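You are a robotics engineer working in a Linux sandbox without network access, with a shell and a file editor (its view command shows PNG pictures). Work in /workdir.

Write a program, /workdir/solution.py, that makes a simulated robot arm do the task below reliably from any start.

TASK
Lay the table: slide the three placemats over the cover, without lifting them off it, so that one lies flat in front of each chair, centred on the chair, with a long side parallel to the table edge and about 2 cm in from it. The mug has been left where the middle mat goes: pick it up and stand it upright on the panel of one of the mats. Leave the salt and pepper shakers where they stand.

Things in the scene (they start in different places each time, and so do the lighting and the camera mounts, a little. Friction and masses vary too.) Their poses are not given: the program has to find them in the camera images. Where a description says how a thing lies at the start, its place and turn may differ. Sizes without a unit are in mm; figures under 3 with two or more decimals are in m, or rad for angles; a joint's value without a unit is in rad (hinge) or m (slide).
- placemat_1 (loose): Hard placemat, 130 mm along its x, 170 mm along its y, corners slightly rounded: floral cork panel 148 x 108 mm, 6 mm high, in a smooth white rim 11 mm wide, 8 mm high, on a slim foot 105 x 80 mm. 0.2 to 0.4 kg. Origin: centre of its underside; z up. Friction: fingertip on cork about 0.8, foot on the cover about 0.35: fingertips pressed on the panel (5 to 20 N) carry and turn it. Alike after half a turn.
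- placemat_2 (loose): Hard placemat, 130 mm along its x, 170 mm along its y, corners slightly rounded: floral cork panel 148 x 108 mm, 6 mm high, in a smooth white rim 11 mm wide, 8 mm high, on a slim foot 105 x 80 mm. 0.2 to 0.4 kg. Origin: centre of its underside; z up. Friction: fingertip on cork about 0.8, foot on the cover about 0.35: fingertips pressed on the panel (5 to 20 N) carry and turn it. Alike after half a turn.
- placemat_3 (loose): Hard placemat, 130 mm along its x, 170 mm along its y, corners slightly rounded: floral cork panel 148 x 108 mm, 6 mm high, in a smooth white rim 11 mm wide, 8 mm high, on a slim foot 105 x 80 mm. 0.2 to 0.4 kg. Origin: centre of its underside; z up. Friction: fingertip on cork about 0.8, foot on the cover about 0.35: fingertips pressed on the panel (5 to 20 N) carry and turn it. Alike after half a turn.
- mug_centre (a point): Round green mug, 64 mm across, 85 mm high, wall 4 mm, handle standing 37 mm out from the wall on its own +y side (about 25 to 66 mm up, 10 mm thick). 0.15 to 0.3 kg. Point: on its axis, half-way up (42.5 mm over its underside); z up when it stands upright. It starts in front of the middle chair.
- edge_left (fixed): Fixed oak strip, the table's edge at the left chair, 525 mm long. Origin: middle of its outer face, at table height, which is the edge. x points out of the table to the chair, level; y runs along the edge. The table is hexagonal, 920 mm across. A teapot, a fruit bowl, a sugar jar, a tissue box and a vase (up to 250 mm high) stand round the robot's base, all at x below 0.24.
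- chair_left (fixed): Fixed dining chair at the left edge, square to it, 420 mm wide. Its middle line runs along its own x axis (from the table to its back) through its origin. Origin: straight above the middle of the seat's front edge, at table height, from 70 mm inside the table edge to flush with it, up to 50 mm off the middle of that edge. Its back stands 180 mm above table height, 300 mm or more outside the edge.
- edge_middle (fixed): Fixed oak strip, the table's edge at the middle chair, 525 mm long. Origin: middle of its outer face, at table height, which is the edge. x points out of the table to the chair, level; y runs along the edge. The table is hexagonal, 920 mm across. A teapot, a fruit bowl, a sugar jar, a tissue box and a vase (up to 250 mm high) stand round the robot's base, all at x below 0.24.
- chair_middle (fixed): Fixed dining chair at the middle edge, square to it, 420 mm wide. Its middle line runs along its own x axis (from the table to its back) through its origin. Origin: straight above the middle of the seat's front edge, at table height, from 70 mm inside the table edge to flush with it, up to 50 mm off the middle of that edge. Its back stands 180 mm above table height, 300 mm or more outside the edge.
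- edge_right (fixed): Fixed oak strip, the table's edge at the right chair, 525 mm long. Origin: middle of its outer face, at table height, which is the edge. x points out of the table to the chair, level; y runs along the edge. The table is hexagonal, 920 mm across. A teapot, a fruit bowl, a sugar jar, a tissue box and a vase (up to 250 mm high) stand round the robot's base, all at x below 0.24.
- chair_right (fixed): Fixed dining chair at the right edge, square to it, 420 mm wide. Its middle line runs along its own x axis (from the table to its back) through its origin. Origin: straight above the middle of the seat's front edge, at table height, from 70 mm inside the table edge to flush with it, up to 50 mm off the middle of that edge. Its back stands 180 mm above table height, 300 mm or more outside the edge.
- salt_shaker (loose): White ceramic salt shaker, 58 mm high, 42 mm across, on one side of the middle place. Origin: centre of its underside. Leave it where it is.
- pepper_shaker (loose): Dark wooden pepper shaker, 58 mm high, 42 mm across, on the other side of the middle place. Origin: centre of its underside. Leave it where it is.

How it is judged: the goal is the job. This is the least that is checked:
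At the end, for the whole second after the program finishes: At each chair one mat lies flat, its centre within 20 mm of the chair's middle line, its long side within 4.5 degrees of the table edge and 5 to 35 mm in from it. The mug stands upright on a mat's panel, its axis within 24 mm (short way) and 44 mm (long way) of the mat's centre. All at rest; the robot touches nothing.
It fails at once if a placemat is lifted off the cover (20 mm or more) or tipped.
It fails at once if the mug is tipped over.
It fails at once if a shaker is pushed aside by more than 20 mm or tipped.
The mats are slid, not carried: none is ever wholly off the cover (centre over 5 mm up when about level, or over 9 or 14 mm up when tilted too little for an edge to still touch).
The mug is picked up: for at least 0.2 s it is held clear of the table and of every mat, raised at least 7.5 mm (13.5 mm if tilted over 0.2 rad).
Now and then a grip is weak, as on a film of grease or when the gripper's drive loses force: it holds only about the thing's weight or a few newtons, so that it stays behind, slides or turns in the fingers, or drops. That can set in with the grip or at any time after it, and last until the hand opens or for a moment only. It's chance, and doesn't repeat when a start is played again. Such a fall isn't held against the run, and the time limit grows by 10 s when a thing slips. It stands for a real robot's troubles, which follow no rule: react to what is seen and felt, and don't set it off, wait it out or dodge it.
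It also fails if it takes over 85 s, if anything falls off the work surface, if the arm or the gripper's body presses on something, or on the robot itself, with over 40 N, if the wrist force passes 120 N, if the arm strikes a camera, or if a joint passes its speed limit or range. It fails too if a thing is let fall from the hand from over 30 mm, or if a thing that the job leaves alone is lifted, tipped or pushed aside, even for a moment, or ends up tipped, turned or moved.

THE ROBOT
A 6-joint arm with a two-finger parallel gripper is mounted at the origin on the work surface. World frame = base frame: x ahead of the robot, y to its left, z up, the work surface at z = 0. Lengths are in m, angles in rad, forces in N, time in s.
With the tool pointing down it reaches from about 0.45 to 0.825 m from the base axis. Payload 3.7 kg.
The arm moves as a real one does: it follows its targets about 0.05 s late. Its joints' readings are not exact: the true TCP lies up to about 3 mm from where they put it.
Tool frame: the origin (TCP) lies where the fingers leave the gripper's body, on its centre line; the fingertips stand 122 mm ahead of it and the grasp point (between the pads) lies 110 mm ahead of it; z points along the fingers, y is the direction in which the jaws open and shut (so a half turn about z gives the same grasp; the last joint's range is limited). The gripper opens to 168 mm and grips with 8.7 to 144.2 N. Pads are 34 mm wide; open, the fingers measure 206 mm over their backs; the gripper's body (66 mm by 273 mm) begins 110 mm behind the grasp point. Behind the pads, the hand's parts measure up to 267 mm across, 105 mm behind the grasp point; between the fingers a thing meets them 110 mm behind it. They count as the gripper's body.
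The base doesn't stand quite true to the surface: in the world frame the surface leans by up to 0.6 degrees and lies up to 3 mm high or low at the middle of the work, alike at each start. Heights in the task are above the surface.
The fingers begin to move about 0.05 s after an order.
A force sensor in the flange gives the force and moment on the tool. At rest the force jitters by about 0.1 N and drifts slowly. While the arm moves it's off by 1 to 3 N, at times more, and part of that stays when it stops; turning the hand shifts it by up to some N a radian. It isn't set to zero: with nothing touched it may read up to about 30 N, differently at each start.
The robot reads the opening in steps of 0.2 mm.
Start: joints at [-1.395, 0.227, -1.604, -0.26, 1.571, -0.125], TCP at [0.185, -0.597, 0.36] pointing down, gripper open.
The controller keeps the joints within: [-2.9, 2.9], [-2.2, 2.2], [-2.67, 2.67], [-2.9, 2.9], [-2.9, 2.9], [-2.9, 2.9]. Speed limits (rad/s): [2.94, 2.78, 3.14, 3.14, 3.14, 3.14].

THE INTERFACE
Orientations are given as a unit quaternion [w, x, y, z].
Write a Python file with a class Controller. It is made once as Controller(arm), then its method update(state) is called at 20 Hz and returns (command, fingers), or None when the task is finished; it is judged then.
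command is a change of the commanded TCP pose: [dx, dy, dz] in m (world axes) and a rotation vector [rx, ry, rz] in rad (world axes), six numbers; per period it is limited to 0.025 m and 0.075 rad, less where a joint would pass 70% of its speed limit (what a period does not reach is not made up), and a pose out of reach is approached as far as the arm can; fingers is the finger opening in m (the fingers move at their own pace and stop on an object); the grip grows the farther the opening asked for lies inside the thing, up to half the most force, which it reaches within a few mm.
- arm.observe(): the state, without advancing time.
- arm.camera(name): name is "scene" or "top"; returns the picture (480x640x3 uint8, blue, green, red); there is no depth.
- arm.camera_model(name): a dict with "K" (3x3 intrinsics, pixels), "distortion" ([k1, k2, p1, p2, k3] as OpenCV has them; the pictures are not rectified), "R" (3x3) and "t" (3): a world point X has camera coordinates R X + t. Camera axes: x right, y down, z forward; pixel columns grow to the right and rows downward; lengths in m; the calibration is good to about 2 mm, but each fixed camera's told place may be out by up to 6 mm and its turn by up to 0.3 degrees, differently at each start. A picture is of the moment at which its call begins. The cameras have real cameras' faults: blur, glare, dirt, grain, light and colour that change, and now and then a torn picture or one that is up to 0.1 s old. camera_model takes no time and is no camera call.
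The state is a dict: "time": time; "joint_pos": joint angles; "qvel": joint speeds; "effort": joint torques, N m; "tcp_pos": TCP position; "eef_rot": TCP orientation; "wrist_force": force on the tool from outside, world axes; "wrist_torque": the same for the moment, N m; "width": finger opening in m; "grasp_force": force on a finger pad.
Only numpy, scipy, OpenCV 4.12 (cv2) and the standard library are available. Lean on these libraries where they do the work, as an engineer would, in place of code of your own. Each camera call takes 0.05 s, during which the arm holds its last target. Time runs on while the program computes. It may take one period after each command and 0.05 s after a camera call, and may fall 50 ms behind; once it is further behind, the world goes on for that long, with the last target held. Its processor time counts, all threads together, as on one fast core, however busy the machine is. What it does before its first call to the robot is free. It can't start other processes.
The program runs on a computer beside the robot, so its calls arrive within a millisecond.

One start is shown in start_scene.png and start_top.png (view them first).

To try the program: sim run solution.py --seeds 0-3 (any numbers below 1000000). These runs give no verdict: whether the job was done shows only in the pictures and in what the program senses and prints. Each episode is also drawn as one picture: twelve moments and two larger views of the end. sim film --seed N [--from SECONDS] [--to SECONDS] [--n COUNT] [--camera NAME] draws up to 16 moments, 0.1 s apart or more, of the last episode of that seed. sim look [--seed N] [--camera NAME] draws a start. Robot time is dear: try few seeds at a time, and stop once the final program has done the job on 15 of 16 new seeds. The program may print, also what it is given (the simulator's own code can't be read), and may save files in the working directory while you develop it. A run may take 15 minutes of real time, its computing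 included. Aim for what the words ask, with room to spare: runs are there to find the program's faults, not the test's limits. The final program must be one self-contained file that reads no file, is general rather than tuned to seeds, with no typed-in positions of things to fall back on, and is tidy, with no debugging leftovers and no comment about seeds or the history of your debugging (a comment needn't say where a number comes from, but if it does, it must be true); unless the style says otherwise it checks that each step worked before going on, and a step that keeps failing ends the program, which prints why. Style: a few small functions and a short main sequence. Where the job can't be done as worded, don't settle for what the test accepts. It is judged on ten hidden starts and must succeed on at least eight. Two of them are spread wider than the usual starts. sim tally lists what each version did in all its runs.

View /workdir/start_scene.png

View /workdir/start_top.png

```bash
cd /workdir; ls -la; sim --help; sim run --help; sim look --help; sim film --help; nproc; python3 -V
```

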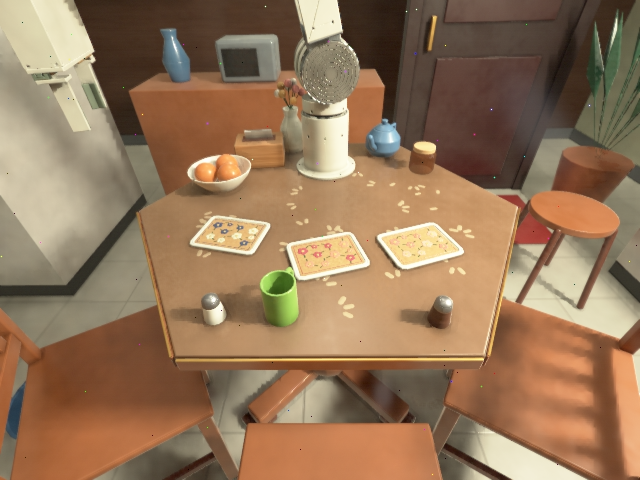

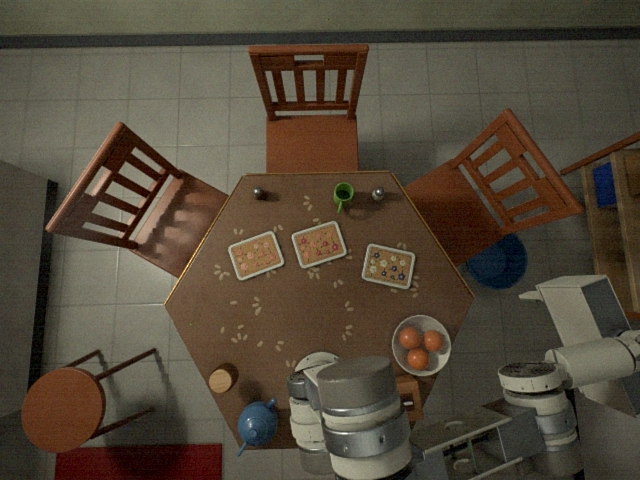

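```text
total 884
drwxr-xr-x  3 agent agent   4096 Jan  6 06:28 .
drwxr-xr-x 23 root  root    4096 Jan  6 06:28 ..
drwxr-xr-x  2 agent agent   4096 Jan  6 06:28 pics
-rw-r--r--  1 agent agent 377810 Jan  1  1970 start_scene.png
-rw-r--r--  1 agent agent 507990 Jan  1  1970 start_top.png
usage: sim [-h] {run,look,film,tally} ...

positional arguments:
  {run,look,film,tally}

options:
  -h, --help            show this help message and exit
usage: sim run [-h] [--seeds SEEDS] [--film] program

positional arguments:
  program

options:
  -h, --help     show this help message and exit
  --seeds SEEDS
  --film
usage: sim look [-h] [--seed SEED] [--camera CAMERA]

options:
  -h, --help       show this help message and exit
  --seed SEED
  --camera CAMERA
usage: sim film [-h] [--seed SEED] [--from START] [--to STOP] [--n N]
                [--camera CAMERA]

options:
  -h, --help       show this help message and exit
  --seed SEED
  --from START
  --to STOP
  --n N
  --camera CAMERA
4
Python 3.13.15
```

```bash
cd /workdir; mkdir -p data; cat > grab.py <<'E'
import numpy as np, cv2, pickle, time, os
class Controller:
    def __init__(s, arm):
        s.arm=arm
    def update(s, st):
        d={'st':st}
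        for c in ('scene','top'):
            d[c]=[s.arm.camera(c) for _ in range(5)]
            d[c+'_m']=s.arm.camera_model(c)
        n=len(os.listdir('/workdir/data'))
        pickle.dump(d,open('/workdir/data/d%02d.pkl'%n,'wb'))
        print(n); 
        if n<2: print(st, d['scene_m'], d['top_m'])
        return None
E
sim run grab.py --seeds 0-1; ls data pics; sim look --seed 2
```

```text
seed 0: ran (1.8 s)
  peaks (forces smoothed over 0.04 s; joint_speed as a share of its limit): {'wrist_N': 0.03, 'joint_speed': 0.0}
  printed:
    1
    {'time': 0.0, 'joint_pos': array([-1.39510505,  0.2272257 , -1.60495238, -0.25952969,  1.57079519,
           -0.12510757]), 'qvel': array([ 0.00069241, -0.00042121, -0.00103067, -0.00071731, -0.00091893,
            0.00015764]), 'effort': array([ 1.94663499e-01, -4.43502638e+01,  3.36760148e+01, -8.83323774e+00,
            2.70348495e-02,  1.87796759e-02]), 'tcp_pos': array([ 0.18514329, -0.59668235,  0.3594869 ]), 'eef_rot': array([-6.37622162e-04,  8.05072100e-01, -5.93176244e-01, -6.71543526e-04]), 'wrist_force': array([  7.84709214,  15.22937506, -25.51859647]), 'wrist_torque': array([ 0.51042532, -0.01673766,  0.14810101]), 'grasp_force': 0.0, 'width': 0.167986} {'K': array([[329.51111111,   0.        , 319.5       ],
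           [  0.        , 329.51111111, 239.5       ],
           [  0.        ,   0.        ,   1.        ]]), 'distortion': array([-0.0091,  0.0116,  0.    ,  0.    ,  0.    ]), 'R': array([[-0.03269622,  0.9994236 ,  0.00913398],
           [ 0.65184876,  0.02825121, -0.75782258],
           [-0.75764381, -0.01882396, -0.65239674]]), 't': array([ 0.01256233, -0.28413414,  1.09807149])} {'K': array([[346.98      ,   0.        , 322.05333333],
           [  0.        , 346.98      , 235.42      ],
           [  0.        ,   0.        ,   1.        ]]), 'distortion': array([0., 0., 0., 0., 0.]), 'R': array([[-7.29070379e-03, -9.99973103e-01, -7.98795570e-04],
           [-9.83347912e-01,  7.31454497e-03, -1.81585740e-01],
           [ 1.81586699e-01, -5.38393889e-04, -9.83374792e-01]]), 't': array([-0.00748596,  0.50480575,  1.10392901])}
seed 1: ran (1.8 s)
  peaks (forces smoothed over 0.04 s; joint_speed as a share of its limit): {'wrist_N': 0.03, 'joint_speed': 0.0}
  printed:
    0
    {'time': 0.0, 'joint_pos': array([-1.39510145,  0.22722901, -1.6049574 , -0.25953328,  1.57079621,
           -0.12509804]), 'qvel': array([-0.00019371,  0.00020345, -0.00084167, -0.00023733,  0.00154687,
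            0.00127572]), 'effort': array([ 2.04852614e-01, -4.44118773e+01,  3.36992699e+01, -8.82625994e+00,
            7.89563115e-02,  4.37402208e-02]), 'tcp_pos': array([ 0.18514554, -0.59668112,  0.35948294]), 'eef_rot': array([-6.39619317e-04,  8.05070340e-01, -5.93178628e-01, -6.72914690e-04]), 'wrist_force': array([  2.30859147, -14.41361045,  -6.57748227]), 'wrist_torque': array([ 0.04633509, -0.00245104,  0.03757149]), 'grasp_force': 0.0, 'width': 0.167986} {'K': array([[329.51111111,   0.        , 319.5       ],
           [  0.        , 329.51111111, 239.5       ],
           [  0.        ,   0.        ,   1.        ]]), 'distortion': array([-0.0091,  0.0116,  0.    ,  0.    ,  0.    ]), 'R': array([[ 0.02585043,  0.99961109,  0.01046076],
           [ 0.62228219, -0.00790114, -0.78275312],
           [-0.78236604,  0.02674405, -0.62224443]]), 't': array([-0.02603806, -0.27285417,  1.08607308])} {'K': array([[346.98      ,   0.        , 322.05333333],
           [  0.        , 346.98      , 235.42      ],
           [  0.        ,   0.        ,   1.        ]]), 'distortion': array([0., 0., 0., 0., 0.]), 'R': array([[-0.01983658, -0.99977784, -0.00712613],
           [-0.98163554,  0.02082821, -0.18962554],
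           [ 0.18973184,  0.00323374, -0.98183062]]), 't': array([0.01399919, 0.50062166, 1.12379711])}
2 run
data:
d00.pkl
d01.pkl

pics:
picture: /workdir/pics/look_1.png
```

```bash
cd /workdir; sed -i "s/n=len(os.listdir('\/workdir\/data'))/n=int(abs(st['wrist_force'][0])*1e5)+100/; s/range(5)/range(4)/" grab.py; sim run grab.py --seeds 2-13 | grep -v peaks | tr '\n' ' '; ls data pics
```

View /workdir/pics/look_1.png

```text
seed 2: ran (1.7 s)   printed:     58639 seed 3: ran (1.7 s)   printed:     715742 seed 4: ran (1.7 s)   printed:     1774912 seed 5: ran (1.7 s)   printed:     354723 seed 6: ran (1.7 s)   printed:     801151 seed 7: ran (1.7 s)   printed:     424125 seed 8: ran (1.7 s)   printed:     27928 seed 9: ran (1.7 s)   printed:     793512 seed 10: ran (1.7 s)   printed:     504599 seed 11: ran (1.7 s)   printed:     1186640 seed 12: ran (1.7 s)   printed:     607963 seed 13: ran (1.7 s)   printed:     370978 12 run data:
d00.pkl
d01.pkl
d1186640.pkl
d1774912.pkl
d27928.pkl
d354723.pkl
d370978.pkl
d424125.pkl
d504599.pkl
d58639.pkl
d607963.pkl
d715742.pkl
d793512.pkl
d801151.pkl

pics:
look_1.png
```

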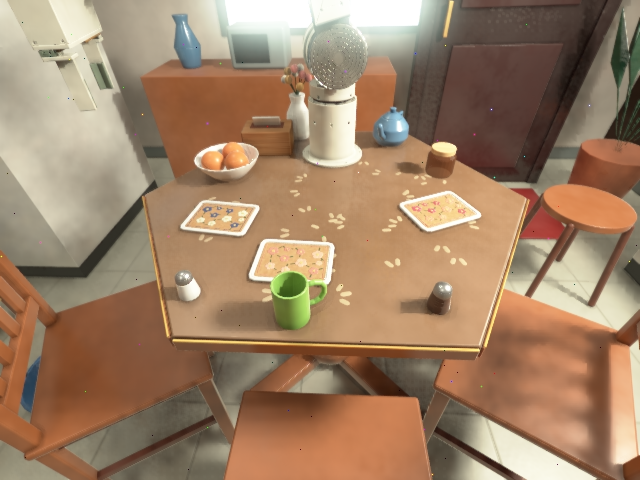

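```bash
cd /workdir/data; i=0; for n in 01 00 58639 715742 1774912 354723 801151 424125 27928 793512 504599 1186640 607963 370978; do mv d$n.pkl s$i.pkl; i=$((i+1)); done; cd ..
cat > util.py <<'E'
import numpy as np, cv2, pickle
def load(i): return pickle.load(open(f'/workdir/data/s{i}.pkl','rb'))
def proj(m,P):
    P=np.asarray(P,float); c=P@m['R'].T+m['t']; u=c[...,:2]/c[...,2:]; r=(u**2).sum(-1,keepdims=True); d=m['distortion']
    u=u*(1+d[0]*r+d[1]*r*r); return u*np.diag(m['K'])[:2]+m['K'][:2,2]
def plan(img,m,z=0,res=.002,x0=1.1,x1=0.0,y0=.75):
    X,Y=np.meshgrid(np.arange(x0,x1,-res),np.arange(y0,-y0,-res),indexing='ij')
    u=proj(m,np.dstack([X,Y,0*X+z])).astype('f4'); return cv2.remap(img,u[...,0],u[...,1],cv2.INTER_CUBIC)
def tile(ims,n):
    ims=list(ims)
    while len(ims)%n: ims.append(ims[0]*0)
    return np.vstack([np.hstack(ims[i:i+n]) for i in range(0,len(ims),n)])
E
python3 -c "
from util import *
D=[load(i) for i in range(14)]
for c in ('top','scene'):
  cv2.imwrite(f'pics/{c}.png',tile([np.median(d[c],0).astype('u1') for d in D[:12]],3))
  for d in D: m=d[c+'_m']; print(c,(-m['R'].T@m['t']).round(3))
cv2.imwrite('pics/plan.png',tile([plan(np.median(d[c],0).astype('u1'),d[c+'_m'],res=.0016) for d in D[:2] for c in ('top','scene')],2))
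"
```

View /workdir/pics/top.png

View /workdir/pics/scene.png

View /workdir/pics/plan.png

```text
top [ 0.296 -0.011  1.177]
top [ 0.278 -0.     1.198]
top [0.29  0.017 1.204]
top [0.303 0.    1.205]
top [ 0.28  -0.013  1.202]
top [0.288 0.012 1.189]
top [ 0.316 -0.014  1.192]
top [ 0.275 -0.009  1.182]
top [0.31  0.008 1.194]
top [ 2.890e-01 -1.000e-03  1.203e+00]
top [ 0.315 -0.01   1.208]
top [ 0.285 -0.008  1.209]
top [0.298 0.007 1.192]
top [ 0.313 -0.003  1.205]
scene [1.018 0.016 0.501]
scene [ 1.02  -0.005  0.462]
scene [1.037 0.022 0.487]
scene [1.036 0.007 0.488]
scene [1.034 0.032 0.488]
scene [1.024 0.004 0.487]
scene [1.019 0.01  0.493]
scene [ 1.012e+00 -1.000e-03  4.620e-01]
scene [1.051 0.015 0.461]
scene [1.025 0.023 0.474]
scene [1.021 0.021 0.485]
scene [1.012 0.033 0.486]
scene [1.024 0.022 0.497]
scene [1.042 0.017 0.49 ]
```

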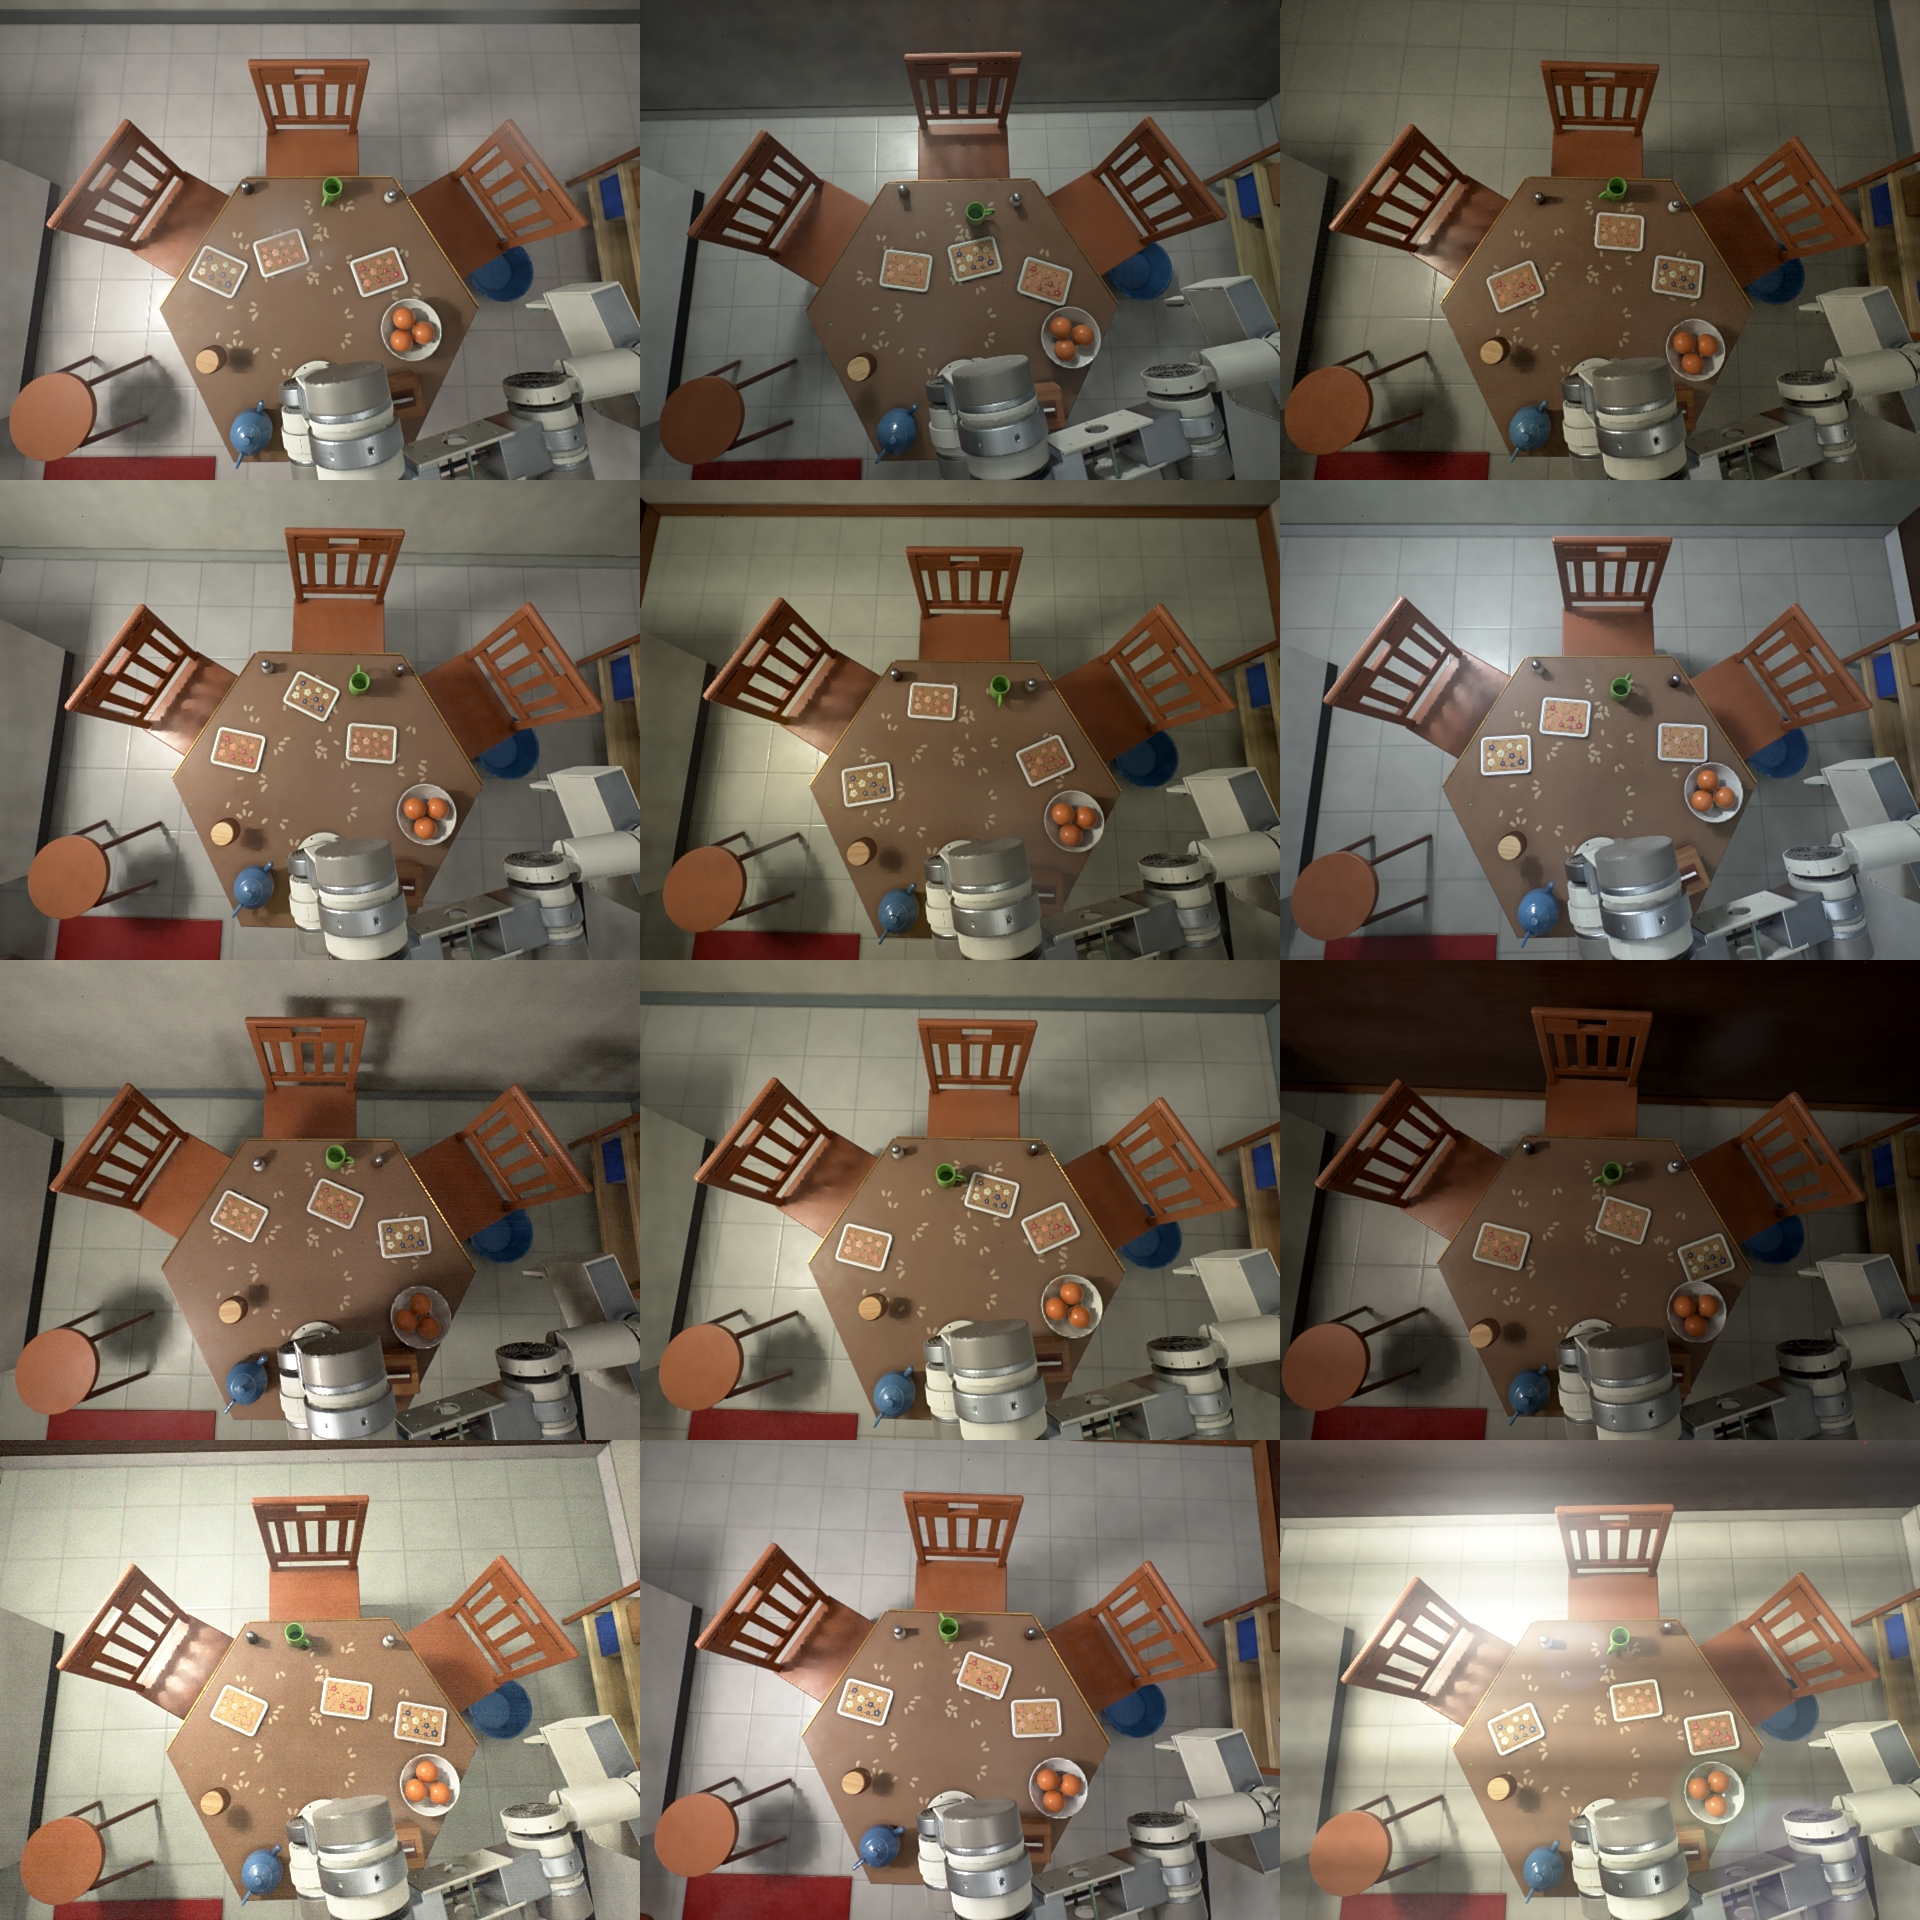

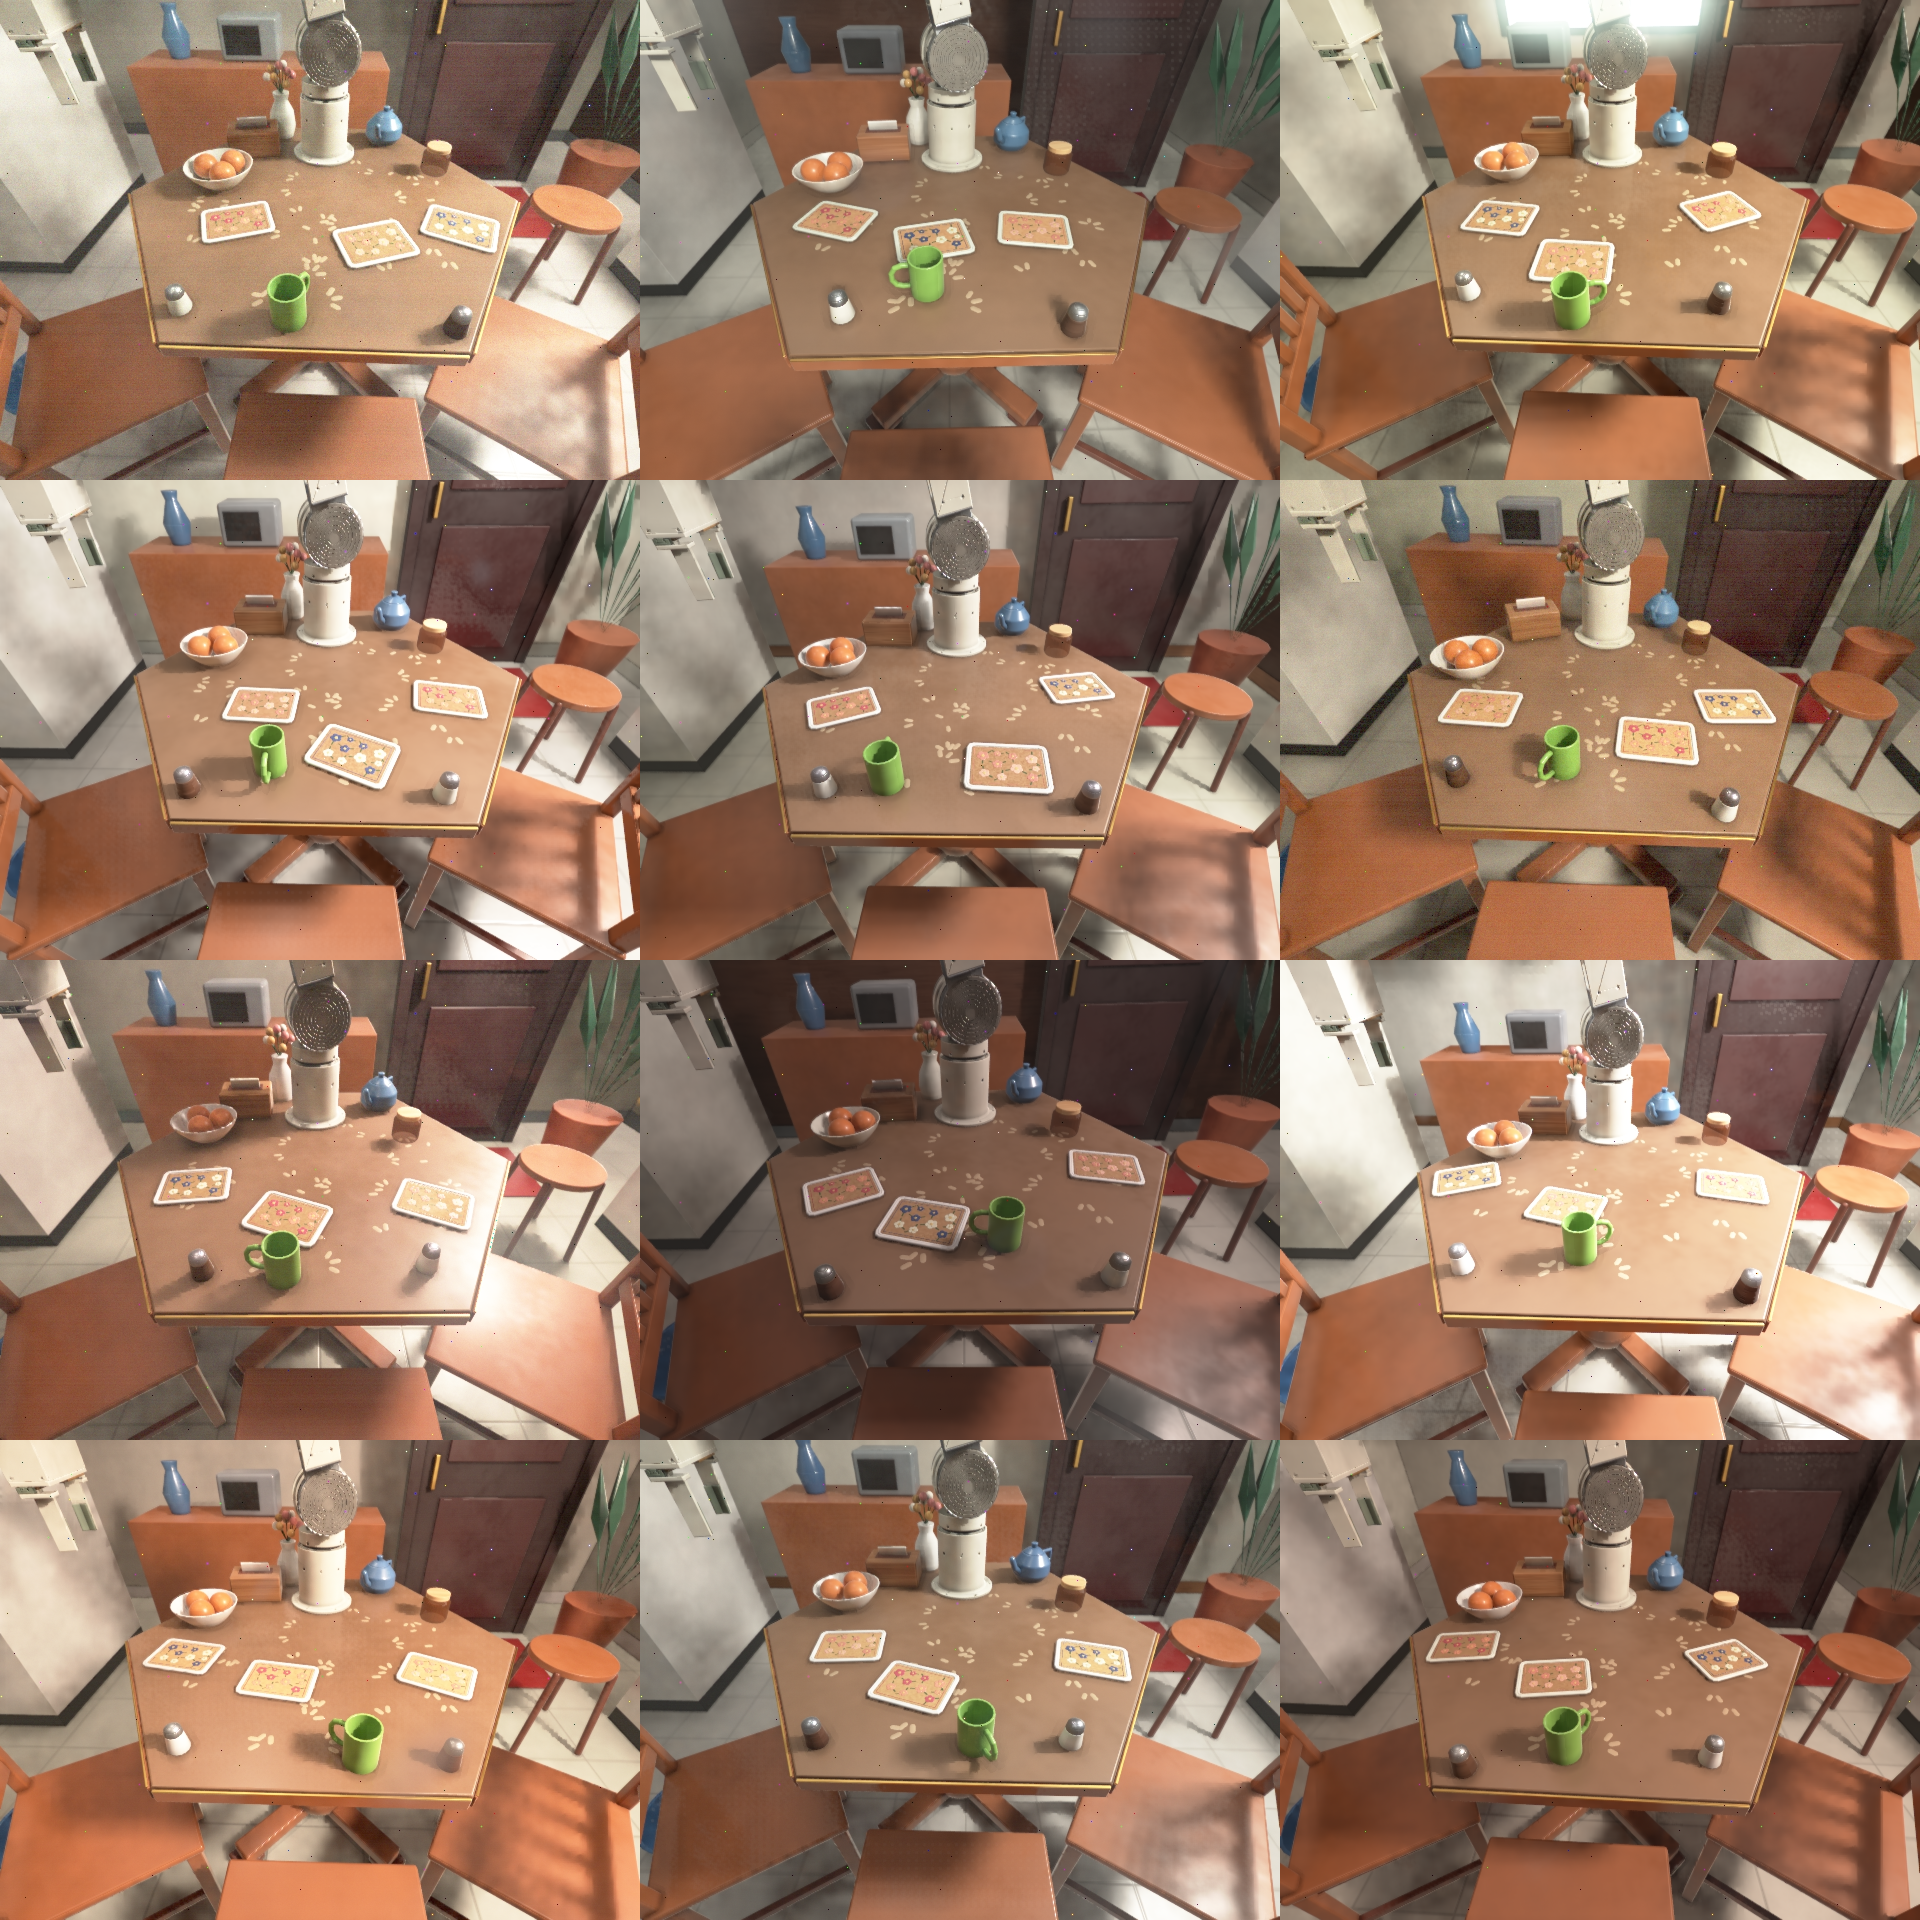

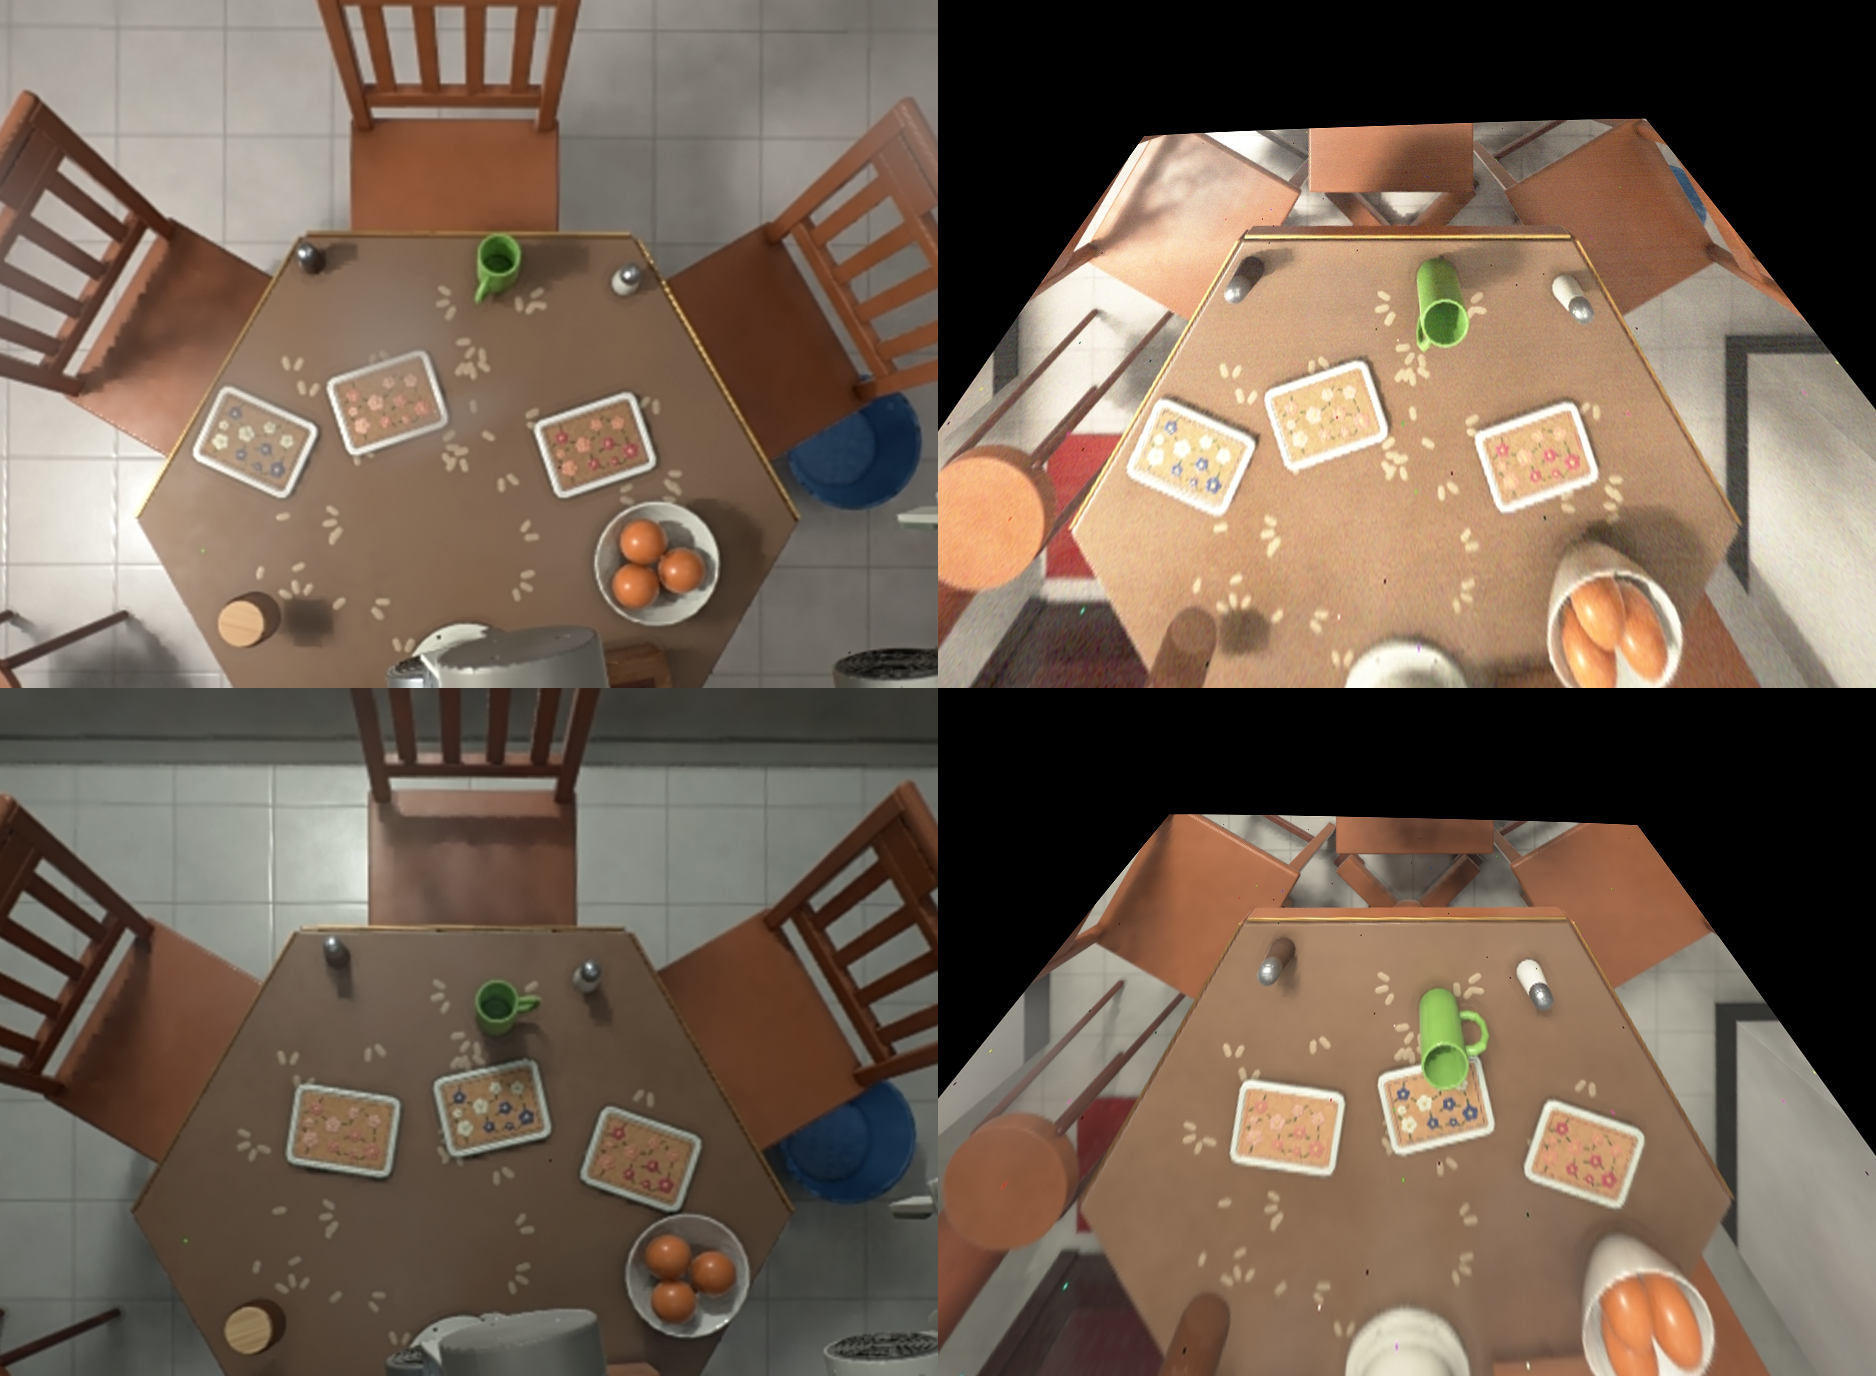

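```bash
cd /workdir; cat > z.py <<'E'
from util import *
D=[load(i) for i in range(14)]
rows=[]
for k in (0,1,5,8,11,13):
  r=[]
  for c in ('top','scene'):
    img=np.median(D[k][c],0).astype('u1')
    for a in (60,0,-60):
      a=np.radians(a); n=np.array([np.cos(a),np.sin(a),0]); t=np.array([-n[1],n[0],0])
      U,V=np.meshgrid(np.arange(.51,.41,-.0005),np.arange(.3,-.3,-.002),indexing='ij')
      u=proj(D[k][c+'_m'],np.array([.27,0,0])+U[...,None]*n+V[...,None]*t).astype('f4')
      r.append(cv2.remap(img,u[...,0],u[...,1],cv2.INTER_CUBIC))
  rows.append(np.hstack(r))
cv2.imwrite('pics/z.png',np.vstack(rows))
rows=[]
for k in (0,1,8,11):
  r=[]
  for c,z in (('top',.18),('top',-.29),('scene',-.29)):
    img=np.median(D[k][c],0).astype('u1')
    for a in (60,0,-60):
      a=np.radians(a); n=np.array([np.cos(a),np.sin(a),0]); t=np.array([-n[1],n[0],0])
      U,V=np.meshgrid(np.arange(1.1,.3,-.003),np.arange(.315,-.315,-.003),indexing='ij')
      u=proj(D[k][c+'_m'],np.array([.27,0,z])+U[...,None]*n+V[...,None]*t).astype('f4')
      r.append(cv2.remap(img,u[...,0],u[...,1],cv2.INTER_CUBIC))
  rows.append(np.hstack(r))
cv2.imwrite('pics/z2.png',np.vstack(rows))
E
python3 z.py
```

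View /workdir/pics/z.png

View /workdir/pics/z2.png

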